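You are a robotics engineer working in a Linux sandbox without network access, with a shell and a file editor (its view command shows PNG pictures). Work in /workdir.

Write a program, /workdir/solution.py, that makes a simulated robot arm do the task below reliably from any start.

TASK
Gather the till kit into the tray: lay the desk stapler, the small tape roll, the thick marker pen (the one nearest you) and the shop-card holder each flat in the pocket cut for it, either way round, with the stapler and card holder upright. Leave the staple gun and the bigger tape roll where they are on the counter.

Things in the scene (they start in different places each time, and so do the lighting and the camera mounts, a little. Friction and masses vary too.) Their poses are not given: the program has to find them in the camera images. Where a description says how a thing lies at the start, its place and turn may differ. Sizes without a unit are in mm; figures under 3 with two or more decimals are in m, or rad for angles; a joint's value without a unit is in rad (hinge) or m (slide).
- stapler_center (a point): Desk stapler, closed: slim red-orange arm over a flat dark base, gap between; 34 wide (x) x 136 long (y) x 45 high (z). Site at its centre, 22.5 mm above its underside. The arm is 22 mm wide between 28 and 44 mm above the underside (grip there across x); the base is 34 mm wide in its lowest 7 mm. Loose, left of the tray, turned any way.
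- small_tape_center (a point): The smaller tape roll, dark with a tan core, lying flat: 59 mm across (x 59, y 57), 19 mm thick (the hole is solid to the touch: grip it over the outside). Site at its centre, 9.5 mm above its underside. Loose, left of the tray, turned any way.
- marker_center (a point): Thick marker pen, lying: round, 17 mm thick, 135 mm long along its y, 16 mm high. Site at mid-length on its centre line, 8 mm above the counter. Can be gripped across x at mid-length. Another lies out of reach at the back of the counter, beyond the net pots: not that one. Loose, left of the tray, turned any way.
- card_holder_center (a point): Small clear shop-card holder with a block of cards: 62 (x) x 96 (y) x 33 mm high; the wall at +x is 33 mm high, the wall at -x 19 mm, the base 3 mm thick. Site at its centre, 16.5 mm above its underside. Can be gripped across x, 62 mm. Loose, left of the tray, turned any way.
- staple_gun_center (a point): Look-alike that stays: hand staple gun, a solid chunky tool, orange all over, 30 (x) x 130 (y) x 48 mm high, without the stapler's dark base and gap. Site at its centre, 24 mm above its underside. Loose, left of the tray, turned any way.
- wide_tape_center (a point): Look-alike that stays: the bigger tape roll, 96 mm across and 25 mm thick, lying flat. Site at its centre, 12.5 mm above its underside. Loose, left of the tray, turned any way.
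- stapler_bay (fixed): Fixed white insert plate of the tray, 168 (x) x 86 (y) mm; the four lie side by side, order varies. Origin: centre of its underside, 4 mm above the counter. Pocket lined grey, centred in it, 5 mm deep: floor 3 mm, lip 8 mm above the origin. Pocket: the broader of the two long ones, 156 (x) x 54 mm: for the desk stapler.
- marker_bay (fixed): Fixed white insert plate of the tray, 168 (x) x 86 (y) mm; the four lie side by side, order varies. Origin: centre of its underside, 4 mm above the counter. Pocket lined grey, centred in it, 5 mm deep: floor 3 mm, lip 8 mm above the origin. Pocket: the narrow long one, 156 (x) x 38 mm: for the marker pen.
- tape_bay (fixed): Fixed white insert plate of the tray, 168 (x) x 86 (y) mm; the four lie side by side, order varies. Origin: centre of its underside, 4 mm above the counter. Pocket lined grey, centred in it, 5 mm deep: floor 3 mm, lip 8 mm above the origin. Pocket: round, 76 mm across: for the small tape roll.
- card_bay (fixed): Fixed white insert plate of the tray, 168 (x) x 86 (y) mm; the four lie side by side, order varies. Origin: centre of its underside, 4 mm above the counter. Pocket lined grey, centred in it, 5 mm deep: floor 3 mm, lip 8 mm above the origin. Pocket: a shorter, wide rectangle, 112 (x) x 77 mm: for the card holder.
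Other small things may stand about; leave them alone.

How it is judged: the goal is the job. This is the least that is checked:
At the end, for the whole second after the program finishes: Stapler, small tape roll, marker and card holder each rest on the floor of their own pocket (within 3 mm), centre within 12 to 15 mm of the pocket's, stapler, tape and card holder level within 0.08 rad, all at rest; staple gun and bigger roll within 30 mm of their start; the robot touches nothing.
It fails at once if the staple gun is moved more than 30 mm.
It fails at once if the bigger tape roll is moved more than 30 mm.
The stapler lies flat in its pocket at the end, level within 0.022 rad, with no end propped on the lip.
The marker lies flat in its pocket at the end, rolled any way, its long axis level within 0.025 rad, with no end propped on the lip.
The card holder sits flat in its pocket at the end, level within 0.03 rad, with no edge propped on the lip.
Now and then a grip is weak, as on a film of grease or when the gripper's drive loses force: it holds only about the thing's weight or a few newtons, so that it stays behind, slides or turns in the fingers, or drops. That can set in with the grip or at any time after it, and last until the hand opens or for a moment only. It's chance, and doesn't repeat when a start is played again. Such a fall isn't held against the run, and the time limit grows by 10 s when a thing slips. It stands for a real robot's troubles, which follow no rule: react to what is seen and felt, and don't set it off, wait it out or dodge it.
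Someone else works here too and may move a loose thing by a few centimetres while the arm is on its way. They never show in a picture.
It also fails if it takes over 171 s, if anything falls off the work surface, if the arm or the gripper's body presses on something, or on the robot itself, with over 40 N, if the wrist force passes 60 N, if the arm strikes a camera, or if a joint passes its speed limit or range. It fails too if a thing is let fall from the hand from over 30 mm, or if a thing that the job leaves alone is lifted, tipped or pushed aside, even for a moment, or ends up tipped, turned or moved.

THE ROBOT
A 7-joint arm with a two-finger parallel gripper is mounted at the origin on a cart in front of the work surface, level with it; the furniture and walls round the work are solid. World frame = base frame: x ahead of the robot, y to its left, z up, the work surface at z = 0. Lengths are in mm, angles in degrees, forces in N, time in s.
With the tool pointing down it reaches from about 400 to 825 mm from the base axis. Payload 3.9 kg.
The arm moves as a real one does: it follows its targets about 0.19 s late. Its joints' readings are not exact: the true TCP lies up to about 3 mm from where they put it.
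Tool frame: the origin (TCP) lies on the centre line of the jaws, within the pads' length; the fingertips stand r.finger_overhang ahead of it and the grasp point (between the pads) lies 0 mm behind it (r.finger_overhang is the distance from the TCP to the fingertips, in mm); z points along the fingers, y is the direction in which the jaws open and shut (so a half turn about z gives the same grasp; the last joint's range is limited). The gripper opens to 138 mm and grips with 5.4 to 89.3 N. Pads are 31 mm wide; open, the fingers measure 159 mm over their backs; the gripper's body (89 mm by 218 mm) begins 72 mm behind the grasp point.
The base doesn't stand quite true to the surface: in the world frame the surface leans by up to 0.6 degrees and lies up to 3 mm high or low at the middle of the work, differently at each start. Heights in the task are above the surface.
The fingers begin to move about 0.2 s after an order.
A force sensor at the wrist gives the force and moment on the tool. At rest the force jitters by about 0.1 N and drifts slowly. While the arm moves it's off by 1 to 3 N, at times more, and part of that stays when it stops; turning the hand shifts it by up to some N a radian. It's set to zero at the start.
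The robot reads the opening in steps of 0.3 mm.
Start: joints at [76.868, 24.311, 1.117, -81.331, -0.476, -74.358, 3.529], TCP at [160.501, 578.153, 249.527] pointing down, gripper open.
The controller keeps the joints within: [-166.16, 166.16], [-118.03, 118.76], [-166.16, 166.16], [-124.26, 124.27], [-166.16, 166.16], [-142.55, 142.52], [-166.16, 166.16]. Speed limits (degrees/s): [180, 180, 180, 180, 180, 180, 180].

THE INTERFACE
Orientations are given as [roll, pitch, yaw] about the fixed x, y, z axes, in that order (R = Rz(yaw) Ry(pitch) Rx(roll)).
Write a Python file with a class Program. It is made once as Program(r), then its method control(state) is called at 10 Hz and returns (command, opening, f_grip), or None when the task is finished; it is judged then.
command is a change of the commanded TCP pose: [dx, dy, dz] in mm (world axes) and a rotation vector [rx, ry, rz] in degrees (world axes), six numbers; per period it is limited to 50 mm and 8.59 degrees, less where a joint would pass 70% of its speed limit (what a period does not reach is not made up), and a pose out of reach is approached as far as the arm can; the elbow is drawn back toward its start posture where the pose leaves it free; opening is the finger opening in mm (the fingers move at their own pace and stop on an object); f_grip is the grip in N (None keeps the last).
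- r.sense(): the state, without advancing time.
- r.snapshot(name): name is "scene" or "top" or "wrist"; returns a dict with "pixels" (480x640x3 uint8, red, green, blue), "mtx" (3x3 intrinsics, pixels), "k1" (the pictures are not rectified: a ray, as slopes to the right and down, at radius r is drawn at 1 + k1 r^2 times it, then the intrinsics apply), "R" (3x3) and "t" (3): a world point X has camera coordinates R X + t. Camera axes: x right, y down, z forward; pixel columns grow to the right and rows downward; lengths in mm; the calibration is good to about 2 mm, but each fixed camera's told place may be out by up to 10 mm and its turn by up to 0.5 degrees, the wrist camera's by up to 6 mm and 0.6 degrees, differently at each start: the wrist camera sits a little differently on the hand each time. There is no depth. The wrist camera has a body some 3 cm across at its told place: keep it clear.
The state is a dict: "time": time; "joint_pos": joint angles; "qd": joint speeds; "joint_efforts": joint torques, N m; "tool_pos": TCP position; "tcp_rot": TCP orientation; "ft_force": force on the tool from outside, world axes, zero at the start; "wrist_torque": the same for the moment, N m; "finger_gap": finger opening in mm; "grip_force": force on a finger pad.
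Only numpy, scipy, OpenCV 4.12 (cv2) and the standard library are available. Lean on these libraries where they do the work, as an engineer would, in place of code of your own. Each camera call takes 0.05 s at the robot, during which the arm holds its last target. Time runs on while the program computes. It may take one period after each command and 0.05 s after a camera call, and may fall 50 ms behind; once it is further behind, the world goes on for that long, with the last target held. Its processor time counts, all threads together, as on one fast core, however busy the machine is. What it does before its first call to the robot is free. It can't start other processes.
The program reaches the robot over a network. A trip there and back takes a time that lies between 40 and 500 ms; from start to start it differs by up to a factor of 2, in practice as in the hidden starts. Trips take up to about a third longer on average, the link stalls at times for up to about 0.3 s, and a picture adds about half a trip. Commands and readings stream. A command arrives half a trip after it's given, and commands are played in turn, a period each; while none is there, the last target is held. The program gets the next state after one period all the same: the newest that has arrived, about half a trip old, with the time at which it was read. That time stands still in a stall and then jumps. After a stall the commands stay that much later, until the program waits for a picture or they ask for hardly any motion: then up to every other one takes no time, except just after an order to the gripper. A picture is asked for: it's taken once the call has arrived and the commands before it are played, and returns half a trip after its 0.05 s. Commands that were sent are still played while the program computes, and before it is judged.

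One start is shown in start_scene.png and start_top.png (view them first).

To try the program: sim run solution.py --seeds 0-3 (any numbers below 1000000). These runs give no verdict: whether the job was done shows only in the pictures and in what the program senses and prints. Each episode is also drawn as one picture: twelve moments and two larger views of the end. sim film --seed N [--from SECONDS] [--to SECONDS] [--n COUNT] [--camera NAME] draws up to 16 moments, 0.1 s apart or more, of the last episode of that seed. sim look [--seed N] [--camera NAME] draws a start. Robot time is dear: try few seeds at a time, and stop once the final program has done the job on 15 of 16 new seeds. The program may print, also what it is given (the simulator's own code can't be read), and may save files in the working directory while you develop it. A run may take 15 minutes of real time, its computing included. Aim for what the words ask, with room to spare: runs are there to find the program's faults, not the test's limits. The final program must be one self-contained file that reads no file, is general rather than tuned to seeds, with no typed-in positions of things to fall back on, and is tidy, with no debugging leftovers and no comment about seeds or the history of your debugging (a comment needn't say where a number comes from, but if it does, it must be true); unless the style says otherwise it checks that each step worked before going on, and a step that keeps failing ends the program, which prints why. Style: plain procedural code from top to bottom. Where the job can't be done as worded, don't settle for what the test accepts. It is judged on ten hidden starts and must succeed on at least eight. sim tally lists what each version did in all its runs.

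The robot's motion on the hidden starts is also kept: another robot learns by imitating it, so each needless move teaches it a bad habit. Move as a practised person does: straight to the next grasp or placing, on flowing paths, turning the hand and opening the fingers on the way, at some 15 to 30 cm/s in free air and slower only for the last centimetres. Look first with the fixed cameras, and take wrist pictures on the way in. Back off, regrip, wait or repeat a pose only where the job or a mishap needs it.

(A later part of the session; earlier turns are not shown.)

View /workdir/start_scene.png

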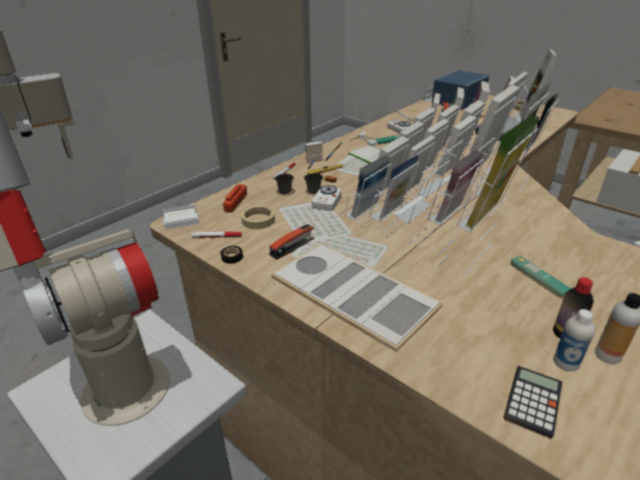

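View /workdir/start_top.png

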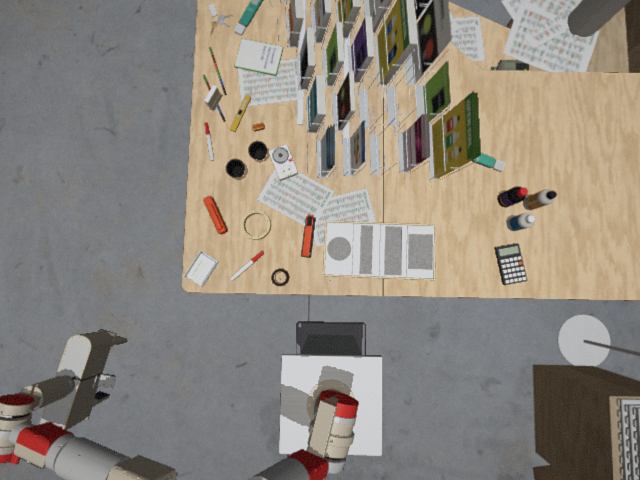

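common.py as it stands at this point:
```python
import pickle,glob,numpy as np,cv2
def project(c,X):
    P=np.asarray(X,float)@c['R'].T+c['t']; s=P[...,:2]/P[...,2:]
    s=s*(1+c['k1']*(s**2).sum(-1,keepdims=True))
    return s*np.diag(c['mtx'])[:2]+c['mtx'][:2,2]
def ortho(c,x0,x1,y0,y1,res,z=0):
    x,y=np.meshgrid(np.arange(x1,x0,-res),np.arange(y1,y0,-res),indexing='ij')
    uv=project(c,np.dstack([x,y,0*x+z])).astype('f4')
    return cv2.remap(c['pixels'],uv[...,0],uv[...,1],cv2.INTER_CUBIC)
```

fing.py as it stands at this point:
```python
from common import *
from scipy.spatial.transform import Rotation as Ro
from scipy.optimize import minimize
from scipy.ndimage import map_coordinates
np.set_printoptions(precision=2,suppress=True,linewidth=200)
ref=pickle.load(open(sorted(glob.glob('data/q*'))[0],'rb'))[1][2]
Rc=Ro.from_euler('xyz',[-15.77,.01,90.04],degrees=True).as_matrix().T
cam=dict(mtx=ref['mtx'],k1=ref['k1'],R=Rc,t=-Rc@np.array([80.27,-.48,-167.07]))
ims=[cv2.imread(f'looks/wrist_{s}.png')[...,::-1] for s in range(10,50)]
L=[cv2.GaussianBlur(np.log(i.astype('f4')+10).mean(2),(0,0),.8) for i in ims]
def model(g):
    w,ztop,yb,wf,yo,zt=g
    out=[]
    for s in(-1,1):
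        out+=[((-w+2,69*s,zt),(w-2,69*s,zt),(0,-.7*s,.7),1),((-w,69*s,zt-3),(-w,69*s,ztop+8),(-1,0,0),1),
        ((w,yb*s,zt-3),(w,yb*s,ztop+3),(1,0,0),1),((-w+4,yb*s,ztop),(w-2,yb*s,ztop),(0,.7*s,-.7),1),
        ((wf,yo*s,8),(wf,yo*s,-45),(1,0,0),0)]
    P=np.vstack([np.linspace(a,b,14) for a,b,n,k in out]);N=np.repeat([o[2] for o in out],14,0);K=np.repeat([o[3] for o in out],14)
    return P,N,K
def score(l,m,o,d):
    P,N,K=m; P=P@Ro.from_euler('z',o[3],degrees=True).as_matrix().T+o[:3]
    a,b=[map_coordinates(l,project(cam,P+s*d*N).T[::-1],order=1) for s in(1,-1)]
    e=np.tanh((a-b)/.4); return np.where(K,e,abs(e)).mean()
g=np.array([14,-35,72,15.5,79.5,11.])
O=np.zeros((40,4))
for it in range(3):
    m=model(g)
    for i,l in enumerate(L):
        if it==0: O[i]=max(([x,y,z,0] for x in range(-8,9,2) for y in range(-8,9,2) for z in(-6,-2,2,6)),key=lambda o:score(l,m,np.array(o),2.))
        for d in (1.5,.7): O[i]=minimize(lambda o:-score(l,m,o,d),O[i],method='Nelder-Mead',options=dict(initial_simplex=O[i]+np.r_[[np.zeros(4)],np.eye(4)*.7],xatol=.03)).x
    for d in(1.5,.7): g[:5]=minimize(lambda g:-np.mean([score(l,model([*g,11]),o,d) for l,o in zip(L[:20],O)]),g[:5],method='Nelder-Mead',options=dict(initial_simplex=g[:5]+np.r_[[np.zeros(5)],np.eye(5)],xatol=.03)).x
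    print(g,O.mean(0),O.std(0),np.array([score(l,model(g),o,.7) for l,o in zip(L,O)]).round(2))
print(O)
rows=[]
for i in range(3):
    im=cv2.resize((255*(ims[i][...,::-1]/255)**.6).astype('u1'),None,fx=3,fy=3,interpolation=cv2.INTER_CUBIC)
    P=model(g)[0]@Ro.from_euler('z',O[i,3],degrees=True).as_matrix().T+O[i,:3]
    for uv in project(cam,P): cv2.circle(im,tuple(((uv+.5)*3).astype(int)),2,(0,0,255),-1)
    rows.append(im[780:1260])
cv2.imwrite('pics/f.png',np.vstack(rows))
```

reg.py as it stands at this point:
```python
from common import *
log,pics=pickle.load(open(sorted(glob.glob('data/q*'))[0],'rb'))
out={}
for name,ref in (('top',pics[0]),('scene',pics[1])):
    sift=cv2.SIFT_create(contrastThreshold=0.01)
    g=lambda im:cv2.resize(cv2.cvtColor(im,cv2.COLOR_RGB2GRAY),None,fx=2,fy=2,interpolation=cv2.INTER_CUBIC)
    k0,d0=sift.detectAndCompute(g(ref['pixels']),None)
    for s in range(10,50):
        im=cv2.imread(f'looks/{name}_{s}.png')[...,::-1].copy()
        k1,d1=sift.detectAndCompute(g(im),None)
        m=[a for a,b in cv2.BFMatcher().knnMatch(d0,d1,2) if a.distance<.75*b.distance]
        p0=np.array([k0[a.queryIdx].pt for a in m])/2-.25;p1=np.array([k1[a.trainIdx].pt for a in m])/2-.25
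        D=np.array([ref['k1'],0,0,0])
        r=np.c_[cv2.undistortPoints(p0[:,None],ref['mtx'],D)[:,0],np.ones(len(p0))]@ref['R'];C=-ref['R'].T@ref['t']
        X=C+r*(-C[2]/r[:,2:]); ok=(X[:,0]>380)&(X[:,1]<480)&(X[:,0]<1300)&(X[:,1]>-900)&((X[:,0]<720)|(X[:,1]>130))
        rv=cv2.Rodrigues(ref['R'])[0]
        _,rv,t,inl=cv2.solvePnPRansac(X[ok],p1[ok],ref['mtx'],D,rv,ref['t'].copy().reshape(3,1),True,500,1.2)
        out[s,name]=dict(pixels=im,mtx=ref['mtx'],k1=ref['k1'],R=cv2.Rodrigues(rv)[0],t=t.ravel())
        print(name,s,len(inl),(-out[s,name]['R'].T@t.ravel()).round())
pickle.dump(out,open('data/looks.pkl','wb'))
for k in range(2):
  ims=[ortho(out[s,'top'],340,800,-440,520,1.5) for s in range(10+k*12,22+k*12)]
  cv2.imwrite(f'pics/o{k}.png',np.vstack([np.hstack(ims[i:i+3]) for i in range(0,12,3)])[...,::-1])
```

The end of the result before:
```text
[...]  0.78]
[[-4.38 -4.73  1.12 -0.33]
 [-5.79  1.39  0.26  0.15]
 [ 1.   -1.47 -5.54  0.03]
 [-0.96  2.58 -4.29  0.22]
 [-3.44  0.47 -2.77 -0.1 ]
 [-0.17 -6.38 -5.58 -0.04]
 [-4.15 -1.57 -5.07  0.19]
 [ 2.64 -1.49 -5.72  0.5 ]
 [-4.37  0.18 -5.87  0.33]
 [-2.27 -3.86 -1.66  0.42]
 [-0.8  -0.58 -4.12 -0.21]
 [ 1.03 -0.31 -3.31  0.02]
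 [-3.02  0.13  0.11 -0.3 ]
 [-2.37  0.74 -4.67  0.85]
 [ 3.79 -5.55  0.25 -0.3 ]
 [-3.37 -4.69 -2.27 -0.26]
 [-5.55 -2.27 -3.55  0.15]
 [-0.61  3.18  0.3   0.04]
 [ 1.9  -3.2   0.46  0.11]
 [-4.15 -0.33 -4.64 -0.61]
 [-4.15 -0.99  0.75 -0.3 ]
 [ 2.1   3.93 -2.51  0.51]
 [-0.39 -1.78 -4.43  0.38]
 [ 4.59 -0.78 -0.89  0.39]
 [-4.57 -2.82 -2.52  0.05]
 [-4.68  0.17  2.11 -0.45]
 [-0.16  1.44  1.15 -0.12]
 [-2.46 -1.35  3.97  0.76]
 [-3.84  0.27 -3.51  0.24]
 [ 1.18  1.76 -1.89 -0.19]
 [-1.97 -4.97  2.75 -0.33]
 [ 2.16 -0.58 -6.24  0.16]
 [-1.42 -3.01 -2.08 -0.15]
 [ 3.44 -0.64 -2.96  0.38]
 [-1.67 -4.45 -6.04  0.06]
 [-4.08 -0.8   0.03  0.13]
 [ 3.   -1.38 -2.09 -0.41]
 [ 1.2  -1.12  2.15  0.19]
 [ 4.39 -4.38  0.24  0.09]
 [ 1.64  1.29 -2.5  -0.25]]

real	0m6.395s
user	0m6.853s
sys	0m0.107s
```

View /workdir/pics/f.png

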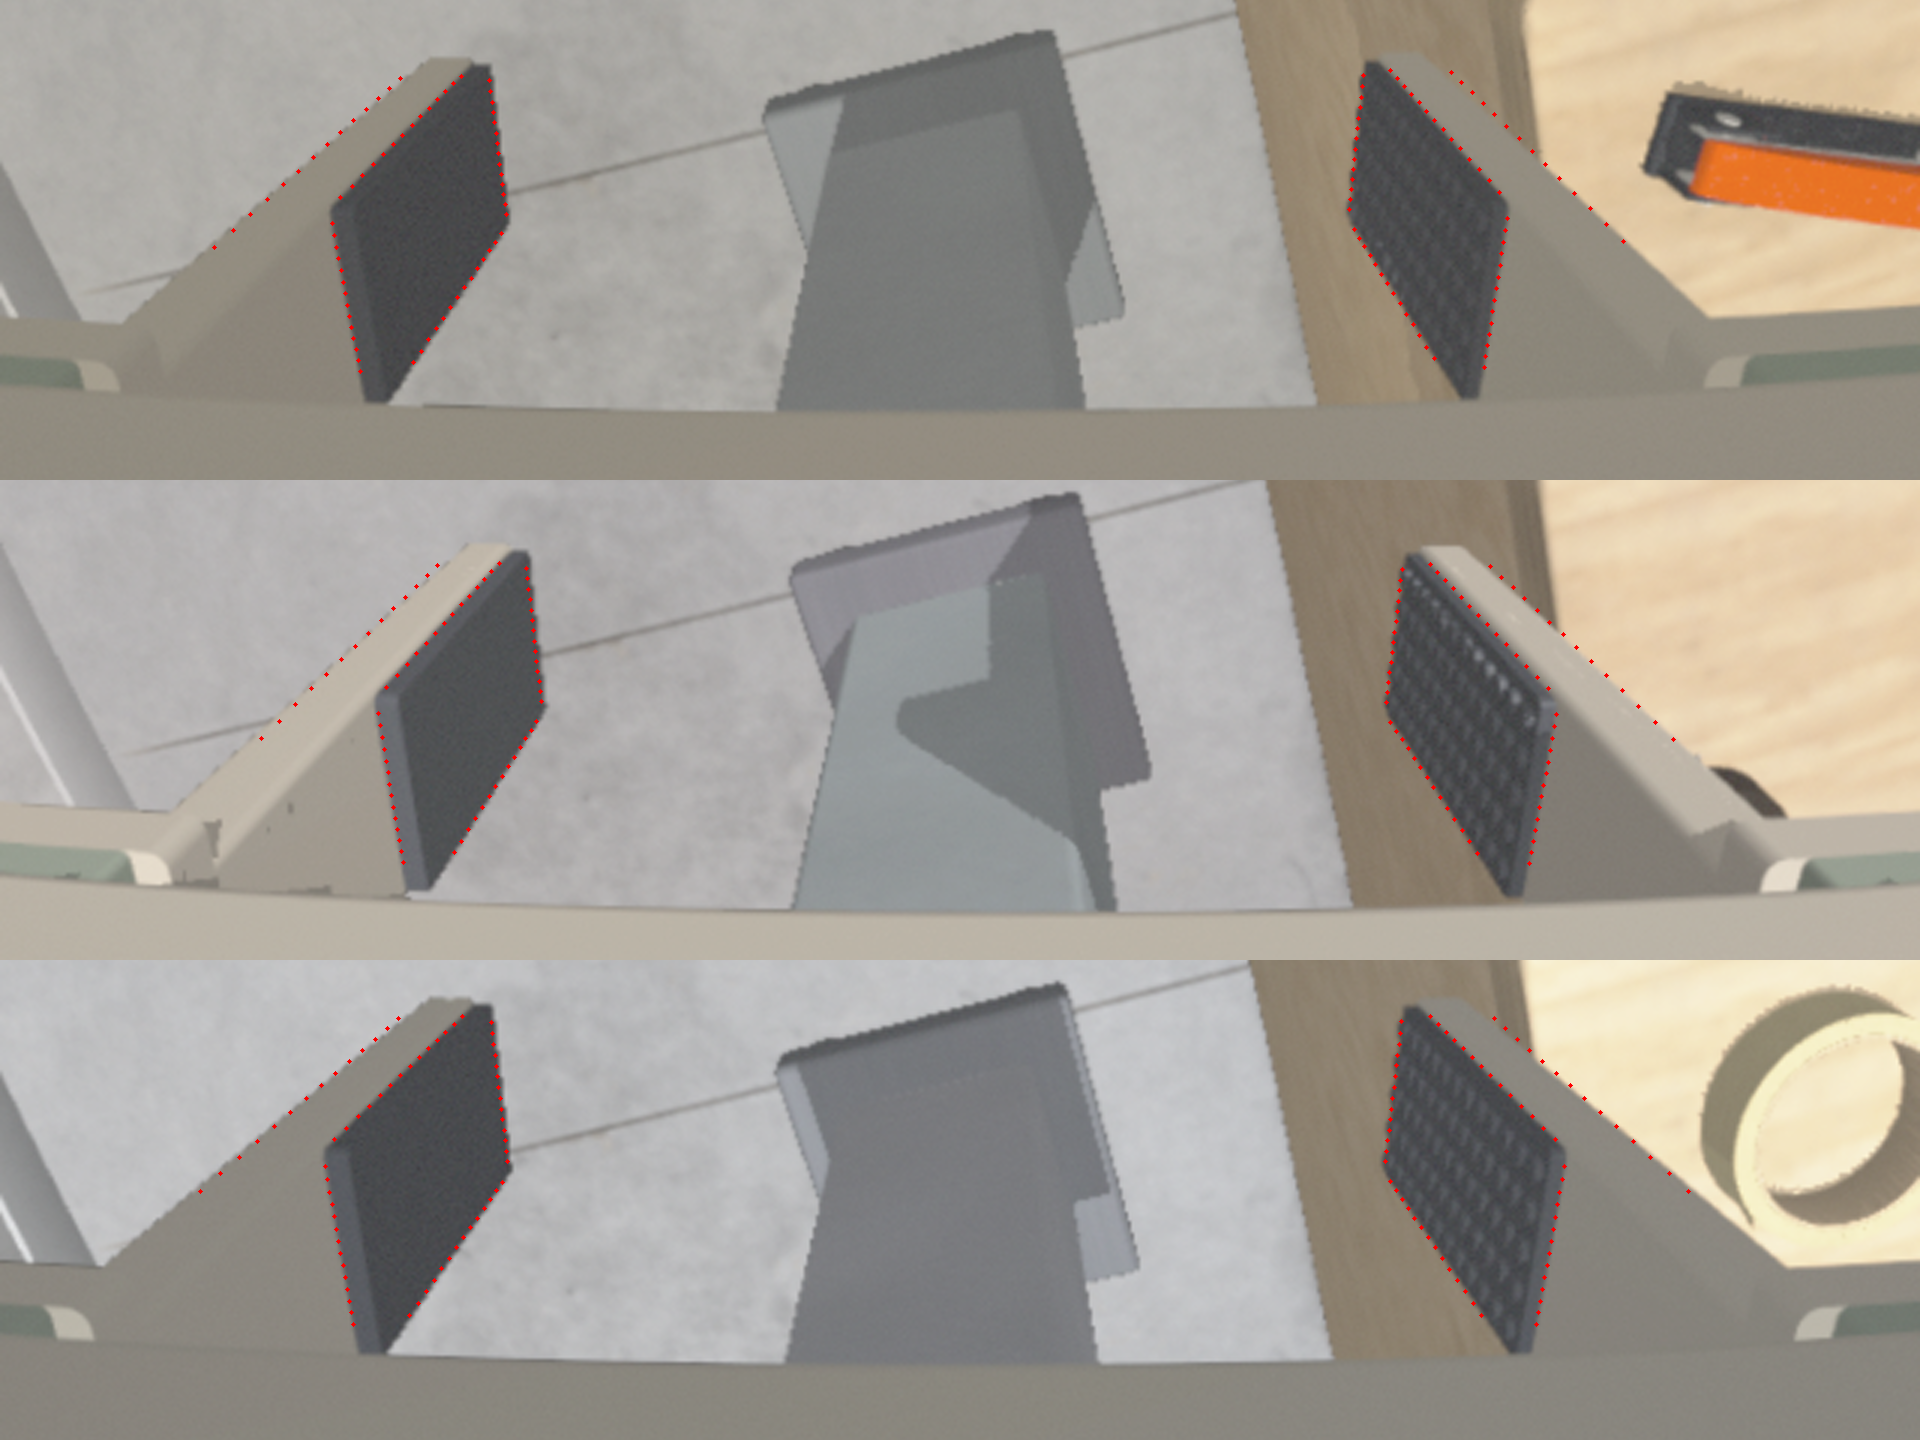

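```bash
cd /workdir; cat > vis.py <<'E'
import itertools

import cv2
import numpy as np
from scipy.optimize import minimize
from scipy.spatial.transform import Rotation

# ---------------------------------------------------------------- edge models
# A model is a table of points on a thing's edges, in its own frame (x along
# its length, z up from its underside).  A row holds the point, the outward
# normal, the height of the edge's foot (the outline when that side faces the
# camera), the expected step in log colour from outside to inside, and whether
# a step of either sign counts.
RED = (2.5, -2.5, 0)
DARK = (-0.6, -0.6, -0.6)
GREY = (-1.3, -1.3, -1.3)
WHITE = (-3, 0, 5)
GREEN = (-6, 9, -3)
YELLOW = (0, 8, -6)
SHADE = (0, 0, 5)


def edge(a, b, normal, colour, foot=None, either=False, pitch=8):
    count = max(2, round(np.linalg.norm(np.subtract(b, a)) / pitch))
    points = np.linspace(a, b, 2 * count + 1)[1::2]
    return np.array([[*p, *normal, p[2] if foot is None else foot, *colour, either] for p in points])


def sides(x0, x1, half, z, colour, **options):
    return np.vstack([edge((x0, s * half, z), (x1, s * half, z), (0, s, 0), colour, **options) for s in (-1, 1)])


def end(x, outward, half, z, colour, **options):
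    return edge((x, -half, z), (x, half, z), (outward, 0, 0), colour, **options)


def box(x0, x1, half, z, colour, **options):
    return np.vstack([sides(x0, x1, half, z, colour, **options),
                      end(x0, -1, half, z, colour, **options), end(x1, 1, half, z, colour, **options)])


def ring(radius, z, colour, foot=None, either=False, outward=1):
    angles = np.linspace(0, 2 * np.pi, 28, endpoint=False)
    return np.array([[radius * c, radius * s, z, outward * c, outward * s, 0, z if foot is None else foot, *colour, either]
                     for c, s in zip(np.cos(angles), np.sin(angles))])


MODELS = {
    "stapler": np.vstack([
        sides(-60, 25, 11, 40, RED, foot=30), end(-63, -1, 9, 32, RED, pitch=3), end(64, 1, 9, 36, RED, foot=30, pitch=3),
        box(28, 57, 8.5, 45, np.negative(RED), pitch=6), box(-68, 68, 17, 7, DARK, foot=0, pitch=12)]),
    "marker": np.vstack([
        sides(22, 66, 7.5, 8, RED, pitch=4), end(67.5, 1, 5, 8, RED, pitch=2), end(20, -1, 6, 13, RED, pitch=2),
        sides(-64, 16, 8, 8, WHITE, pitch=6), end(-67.5, -1, 5, 8, WHITE, pitch=2)]),
    "tape": np.vstack([ring(28.5, 19, DARK, foot=0), ring(19.5, 19, DARK, outward=-1)]),
    "card holder": np.vstack([
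        edge((-48, 31, 33), (48, 31, 33), (0, 1, 0), WHITE, foot=0, pitch=5),
        edge((-48, -31, 19), (48, -31, 19), (0, -1, 0), WHITE, foot=0, pitch=5),
        end(48, 1, 30, 19, WHITE, foot=0, pitch=5), end(-45, -1, 28, 17, WHITE, foot=0, pitch=5),
        ]),
    "staple gun": box(-65, 65, 15, 36, RED, foot=5),
    "big tape": np.vstack([ring(48, 25, YELLOW), ring(39, 25, YELLOW, outward=-1)]),
}
POCKETS = {
    "stapler": box(-78, 78, 27, 12, GREY), "marker": box(-78, 78, 19, 12, GREY),
    "tape": ring(38, 12, GREY), "card holder": box(-56, 56, 38.5, 12, GREY),
}


def turn(yaw, pitch=0):
    return Rotation.from_euler("YZ"[::-1], [yaw, pitch], degrees=True).as_matrix()


def project(view, points):
    x, y, z = np.moveaxis(points @ view["R"].T + view["t"], -1, 0)
    return to_pixels(view, x, y, z)


def to_pixels(view, x, y, z):
    (fx, _, cx), (_, fy, cy), _ = view["mtx"].tolist()
    x, y = x / z, y / z
    bend = 1 + float(view["k1"]) * np.minimum(x * x + y * y, 2)
    return x * bend * fx + cx, y * bend * fy + cy


def sample(image, u, v):
    return cv2.remap(image, u.astype(np.float32, copy=False), v.astype(np.float32, copy=False), cv2.INTER_LINEAR, borderValue=(np.nan,) * 3)


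def prepare(shot, blur):
    view = dict(shot)
    view["eye"] = -view["R"].T @ view["t"]
    view["log"] = cv2.GaussianBlur(np.log(view["pixels"].astype(np.float32) + 12), (0, 0), blur)
    return view


def responses(view, model, places, rotation, reach):
    """How well each edge point shows, from -1 to 1 (NaN if hidden), for each place."""
    points, normals = model[:, :3].copy(), model[:, 3:6]
    eye = (view["eye"] - places.mean(0)) @ rotation
    facing = ((eye - points) * normals).sum(1) > 0
    points[facing, 2] = model[facing, 6]
    pairs = np.vstack([points - reach * normals, points + reach * normals]) @ (view["R"] @ rotation).T
    origins = places @ view["R"].T + view["t"]
    xyz = origins.T.astype(np.float32)[:, :, None] + pairs.T.astype(np.float32)[:, None, :]
    colours = sample(view["log"], *to_pixels(view, *xyz))
    step = colours[:, :len(model)] - colours[:, len(model):]
    weights = model[:, 7:10].astype(np.float32)
    shown = np.tanh(sum(step[..., k] * weights[:, k] for k in range(3)))
    return np.where(model[:, 10] > 0, np.abs(shown), shown)


def grid(x0, x1, y0, y1, z, step):
    return np.array(list(itertools.product(np.arange(x0, x1 + 1, step), np.arange(y0, y1 + 1, step), [z])), float)


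def search(view, model, places, yaws, reach):
    """The best pose (x, y, z, yaw, pitch) among all places and yaws."""
    scores = np.array([np.nansum(responses(view, model, places, turn(yaw), reach), 1) for yaw in yaws])
    i, j = np.unravel_index(scores.argmax(), scores.shape)
    return np.array([*places[j], yaws[i], 0.0])


def refine(view, model, pose, free, reaches):
    """Polish the free parts of a pose; returns it and the mean response of the edges in sight."""
    pose = np.array(pose, float)

    def shown(values, reach):
        pose[free] = values
        return responses(view, model, pose[None, :3], turn(*pose[3:]), reach)

    for reach in reaches:
        simplex = pose[free] + reach * np.vstack([np.zeros(len(free)), np.eye(len(free))])
        best = minimize(lambda v: -np.nansum(shown(v, reach)), pose[free], method="Nelder-Mead",
                        options=dict(initial_simplex=simplex, xatol=0.1, fatol=0.1, maxfev=120))
        last = shown(best.x, reach)
    return pose, np.nansum(last) / max(np.isfinite(last).sum(), len(model) / 2)


def colour_at(view, places, z):
    u, v = project(view, places + [0, 0, z])
    return sample(view["log"], u[:, None], v[:, None])[:, 0]


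def tray_model(order):
    model = [POCKETS[name].copy() for name in order]
    for slot, pocket in enumerate(model):
        pocket[:, 1] += 86 * (slot - 1.5)
    return np.vstack(model)


def find_tray(view):
    places = grid(380, 700, -600, 200, 0, 5)
    disc = search(view, POCKETS["tape"], places, [0], 5)
    best = (-np.inf,)
    for yaw in range(-30, 31, 2):
        slots = disc[:3] + np.outer(np.arange(-3, 4) * 86, turn(yaw)[:, 1])
        shown = {name: np.nansum(responses(view, pocket, slots, turn(yaw), 5), 1) for name, pocket in POCKETS.items()}
        for order in itertools.permutations(POCKETS):
            first = 3 - order.index("tape")
            score = sum(shown[name][first + k] for k, name in enumerate(order))
            if score > best[0]:
                best = score, order, [*slots[first:first + 4].mean(0), yaw, 0]
    pose, score = refine(view, tray_model(best[1]), best[2], [0, 1, 3], [4, 3])
    return best[1], pose, score


def find_from_above(view, name, places):
    red, green, blue = colour_at(view, places, {"stapler": 40, "staple gun": 40}.get(name, 10)).T
    if name in ("stapler", "staple gun"):
        places = places[red - green > 0.5]
    elif name in ("marker", "card holder"):
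        places = places[(red - blue < 0.2) & (blue > np.median(blue))]
    yaws = [0] if "tape" in name else range(0, 360, 8)
    pose = search(view, MODELS[name], places, yaws, 4)
    return refine(view, MODELS[name], pose, [0, 1] if "tape" in name else [0, 1, 3], [3])
E
cat > t1.py <<'E'
from vis import *
import common,pickle,time,sys
L=pickle.load(open('data/looks.pkl','rb'))
ims=[]
for s in range(10,50):
    t=time.process_time()
    v=prepare(L[s,'top'],.5)
    order,tp,ts=find_tray(v)
    pl=grid(340,700,-100,520,0,4); pl=pl[((pl-tp[:3])@turn(tp[3]))[:,1]>190]
    o=common.ortho(v,340,800,-440,520,1.5).copy()
    def draw(m,p,c):
        X=m[:,:3]@turn(p[3]).T+p[:3];C=v['eye'];X=C+(X-C)*(C[2]/(C[2]-X[:,2:]))
        for x in X: cv2.circle(o,(int((520-x[1])/1.5),int((800-x[0])/1.5)),1,c,-1)
    draw(tray_model(order),tp,(0,0,255));sc=[]
    for n,c in zip(MODELS,[(0,255,0),(0,0,255),(0,255,255),(255,0,255),(0,255,255),(255,0,0)]):
        p,k=find_from_above(v,n,pl);draw(MODELS[n],p,c);sc.append(k)
    print(s,'%.2f'%ts,np.round(sc,2),'t=%.2f'%(time.process_time()-t));ims.append(o)
for k in range(2): cv2.imwrite(f'pics/o{k}.png',np.vstack([np.hstack([a[40:,:480] for a in ims[i:i+4]]) for i in range(k*20,k*20+20,4)])[...,::-1])
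E
OMP_NUM_THREADS=1 python3 t1.py
```

View /workdir/pics/o0.png

View /workdir/pics/o1.png

```text
10 0.83 [0.59 0.79 0.77 0.47 0.72 0.39] t=1.25
11 0.80 [0.67 0.85 0.87 0.76 0.76 0.47] t=0.90
12 0.79 [0.62 0.66 0.89 0.75 0.82 0.43] t=0.98
13 0.76 [0.63 0.79 0.77 0.72 0.61 0.37] t=1.08
14 0.80 [0.64 0.84 0.91 0.78 0.78 0.43] t=0.68
15 0.62 [0.57 0.72 0.74 0.63 0.71 0.44] t=1.02
16 0.70 [0.7  0.84 0.89 0.73 0.65 0.74] t=1.05
17 0.73 [0.62 0.81 0.77 0.86 0.67 0.63] t=1.02
18 0.76 [0.68 0.84 0.88 0.66 0.76 0.36] t=0.93
19 0.78 [0.58 0.44 0.79 0.82 0.6  0.35] t=1.07
20 0.87 [0.65 0.88 0.87 0.88 0.79 0.49] t=0.84
21 0.74 [0.61 0.52 0.71 0.72 0.65 0.46] t=1.03
22 0.76 [0.65 0.85 0.89 0.79 0.82 0.43] t=0.98
23 0.87 [0.65 0.88 0.85 0.74 0.69 0.59] t=0.91
24 0.20 [0.74 0.84 0.85 0.46 0.79 0.48] t=1.43
25 0.70 [0.51 0.8  0.66 0.61 0.68 0.52] t=1.04
26 0.80 [0.65 0.8  0.79 0.43 0.6  0.46] t=0.82
27 0.75 [0.68 0.83 0.9  0.84 0.75 0.47] t=1.16
28 0.82 [0.6  0.85 0.9  0.4  0.83 0.47] t=1.08
29 0.82 [0.6  0.84 0.9  0.78 0.51 0.32] t=1.11
30 0.85 [0.54 0.82 0.74 0.79 0.67 0.58] t=0.85
31 0.72 [0.67 0.84 0.88 0.85 0.77 0.48] t=0.92
32 0.27 [0.68 0.59 0.92 0.63 0.66 0.38] t=1.56
33 0.71 [0.68 0.83 0.88 0.63 0.84 0.67] t=1.09
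34 0.66 [0.56 0.74 0.73 0.81 0.62 0.44] t=0.94
35 0.79 [0.58 0.77 0.68 0.43 0.47 0.45] t=0.89
36 0.64 [0.57 0.8  0.78 0.73 0.72 0.42] t=0.99
37 0.78 [0.63 0.78 0.89 0.7  0.75 0.44] t=0.93
38 0.71 [0.65 0.83 0.78 0.72 0.7  0.5 ] t=0.89
39 0.72 [0.64 0.84 0.89 0.69 0.82 0.71] t=1.04
40 0.78 [0.6  0.83 0.78 0.8  0.75 0.42] t=1.03
41 0.85 [0.56 0.82 0.85 0.72 0.61 0.49] t=0.96
42 0.67 [0.63 0.78 0.72 0.39 0.73 0.49] t=1.01
43 0.71 [0.69 0.84 0.91 0.4  0.68 0.47] t=0.92
44 0.77 [0.69 0.88 0.92 0.65 0.82 0.48] t=0.88
45 0.84 [0.66 0.88 0.86 0.5  0.76 0.51] t=0.98
46 0.70 [0.73 0.86 0.86 0.4  0.75 0.51] t=0.97
47 0.82 [0.65 0.65 0.9  0.78 0.65 0.42] t=1.01
48 0.79 [0.65 0.85 0.86 0.89 0.81 0.51] t=0.88
49 0.80 [0.66 0.83 0.8  0.5  0.68 0.46] t=0.72
```

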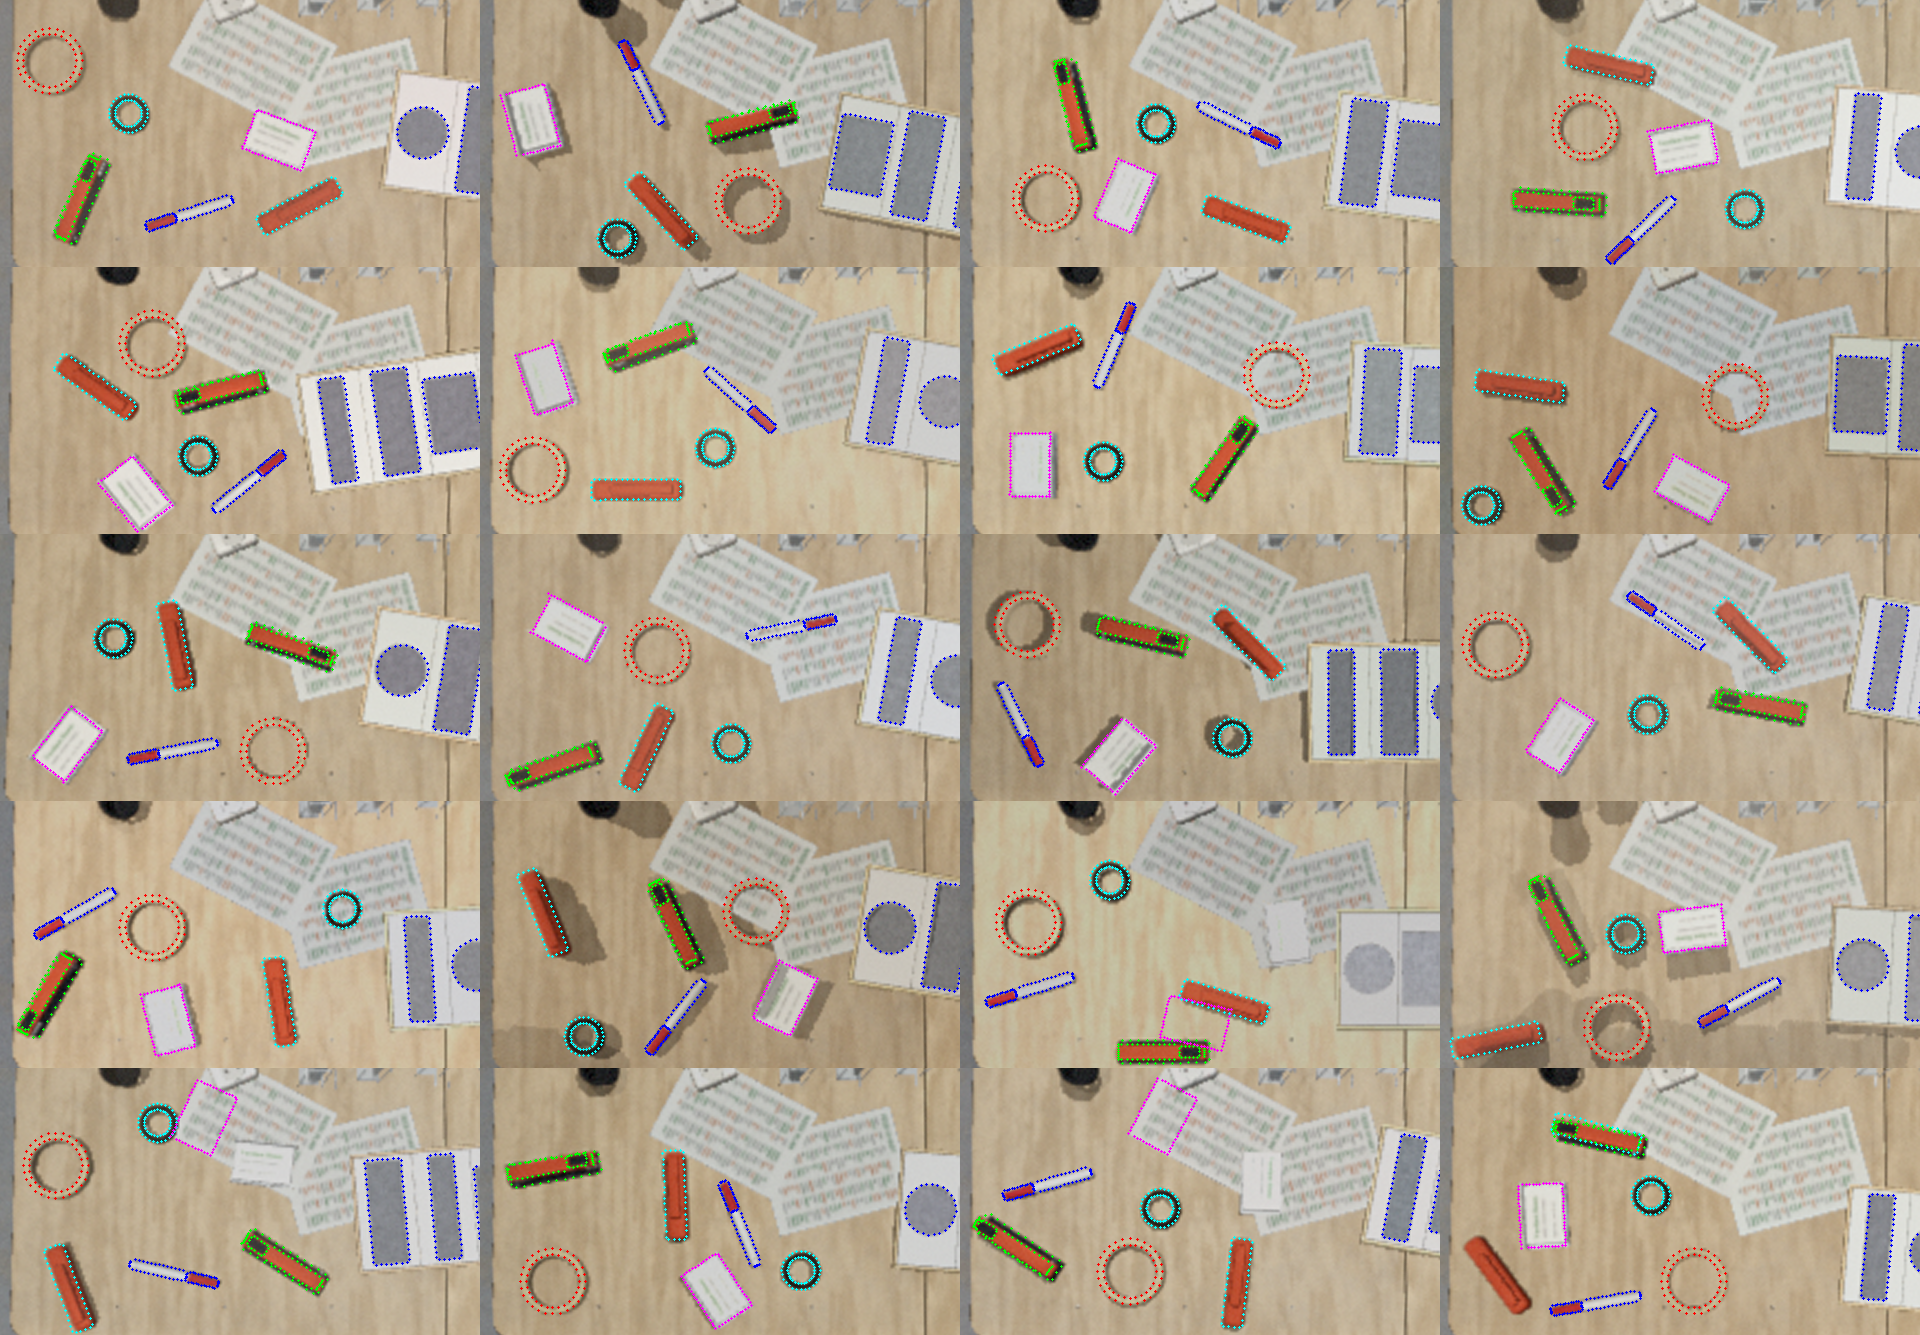

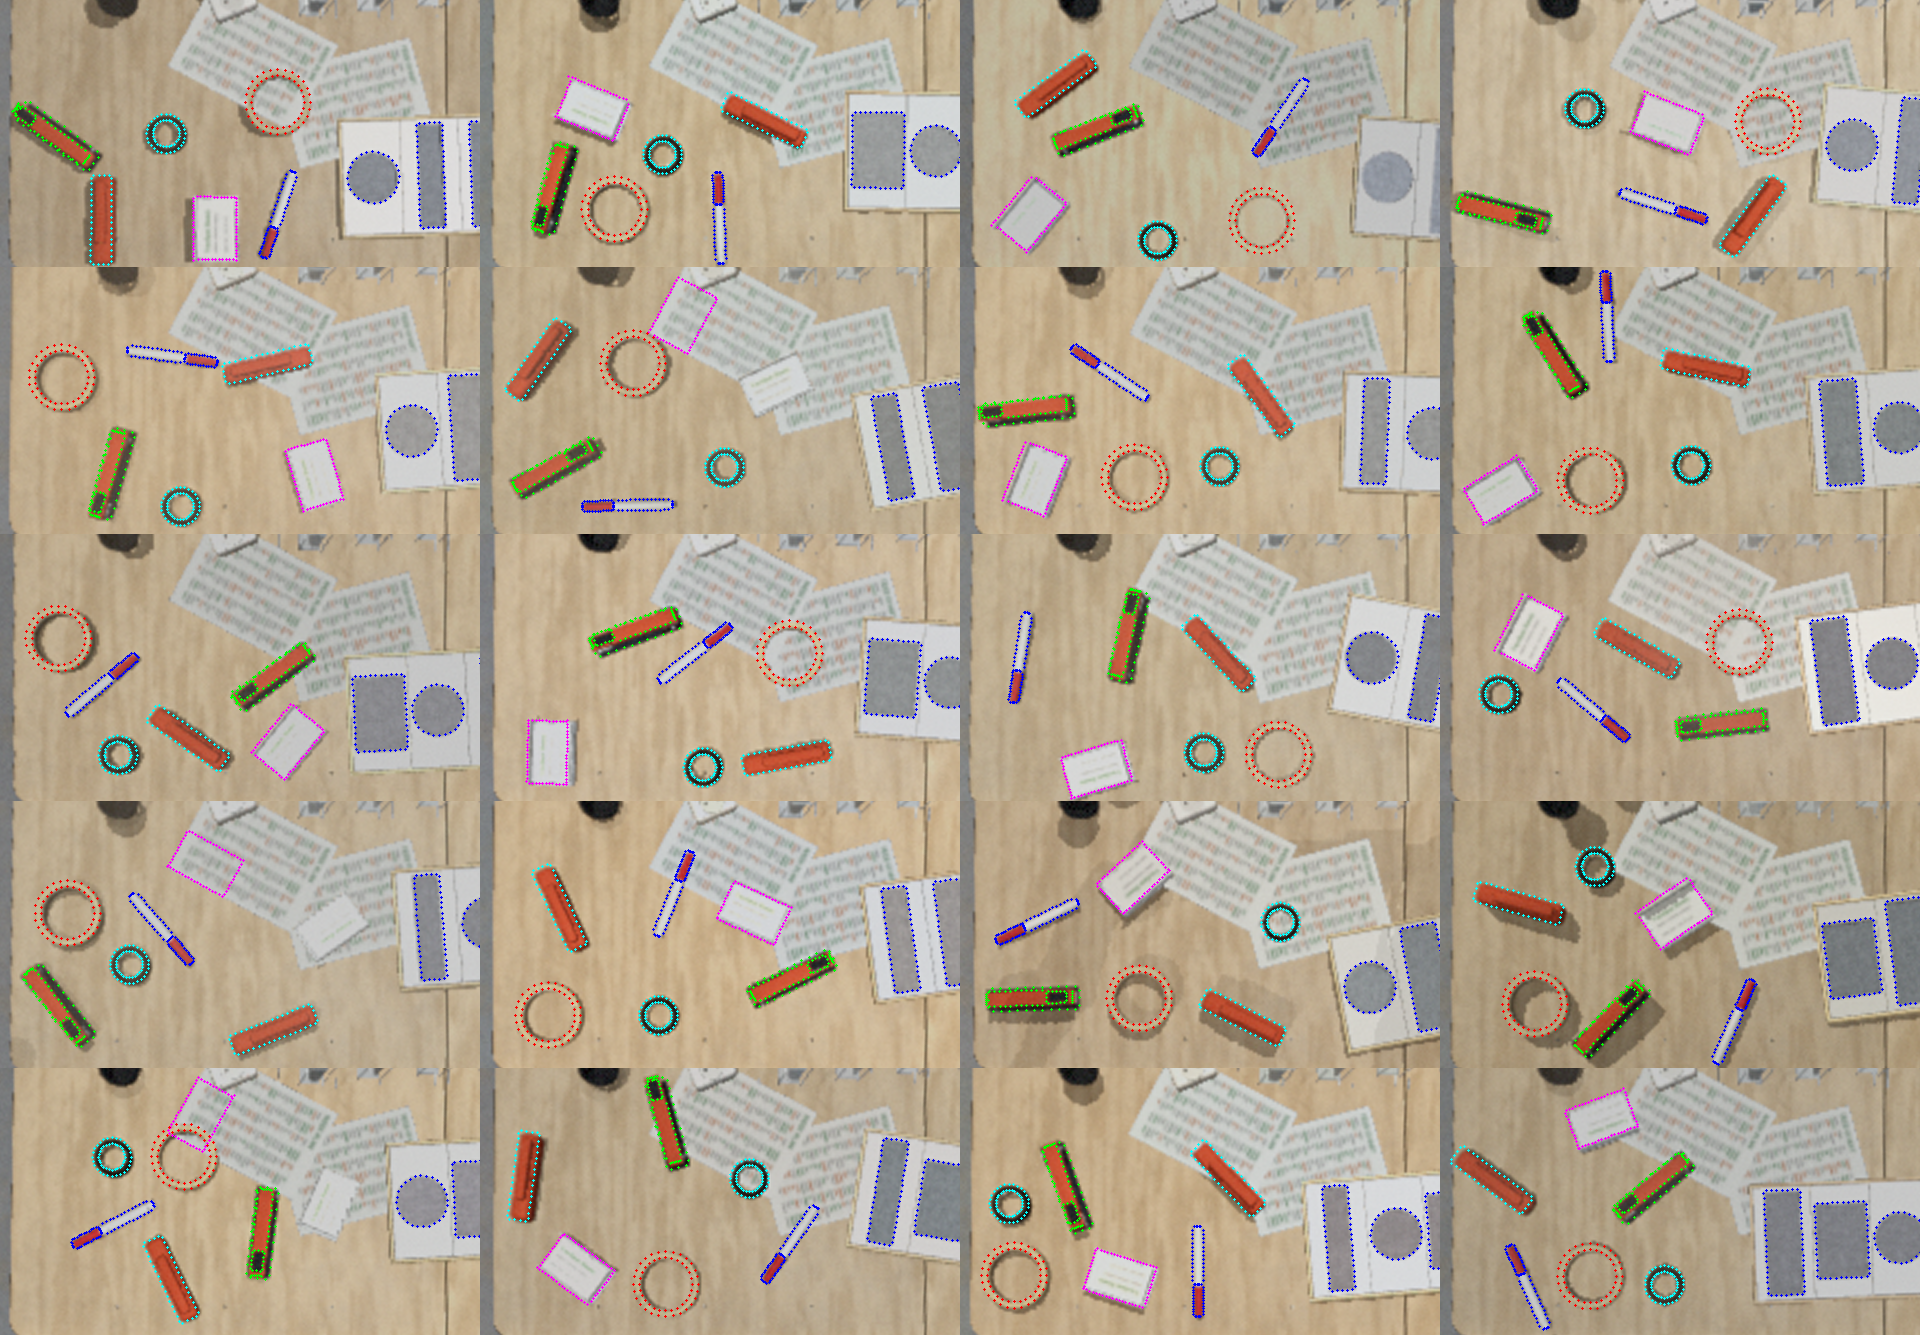

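```bash
cd /workdir; cat > t2.py <<'E'
from vis import *
import pickle,glob
W=[[p for p in pickle.load(open(f,'rb'))[1] if p['name']=='wrist'] for f in sorted(glob.glob('data/q*'))]
def ground(c,u,v,z):
    r=np.r_[cv2.undistortPoints(np.array([[[u,v]]],float),c['mtx'],np.array([c['k1'],0,0,0]))[0,0],1]@c['R'];C=-c['R'].T@c['t'];return C+r*(z-C[2])/r[2]
ims=[]
for k,i,u,v,n,z in[(2,3,415,122,'card holder',17),(1,1,235,320,'card holder',17),(1,1,260,95,'stapler',42),(0,3,530,107,'stapler',42),(2,1,245,265,'marker',8),(0,3,305,90,'marker',8)]:
    w=prepare(W[k][i],2);c=ground(w,u,v,z)
    p=search(w,MODELS[n],grid(c[0]-12,c[0]+12,c[1]-12,c[1]+12,0,3),range(0,360,4),3.5)
    p,s=refine(prepare(w,1),MODELS[n],p,[0,1,2,3],[2.5,1.5]);print(p.round(1),s)
    x,y=np.meshgrid(np.arange(-80,80,1/6),np.arange(45,-45,-1/6))
    o=cv2.remap(w['pixels'],*[a.astype('f4') for a in project(w,np.dstack([x,y,0*x+z])@turn(p[3]).T+p[:3])],cv2.INTER_CUBIC)
    o[30::60,::4]=(0,0,255);o[::4,::60]=(0,0,255);o[270,:]=o[:,480]=(0,0,255)
    ims.append(o)
cv2.imwrite('pics/c.png',np.vstack([np.hstack(ims[i:i+2]) for i in(0,2,4)])[...,::-1])
E
python3 t2.py
```

View /workdir/pics/c.png

```text
[570.2 102.2   1.4 108.6   0. ] 0.5639472711281698
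[388.5 378.6  -2.2 280.3   0. ] 0.9059253129802767
[553.  414.2   9.  154.8   0. ] 0.8572109907101362
[584.5  27.3   4.3  81.9   0. ] 0.7353078891069461
[442.  381.2   3.2  85.6   0. ] 0.9020651578903198
[590.4 169.5   1.9  46.4   0. ] 0.7320129871368408
```

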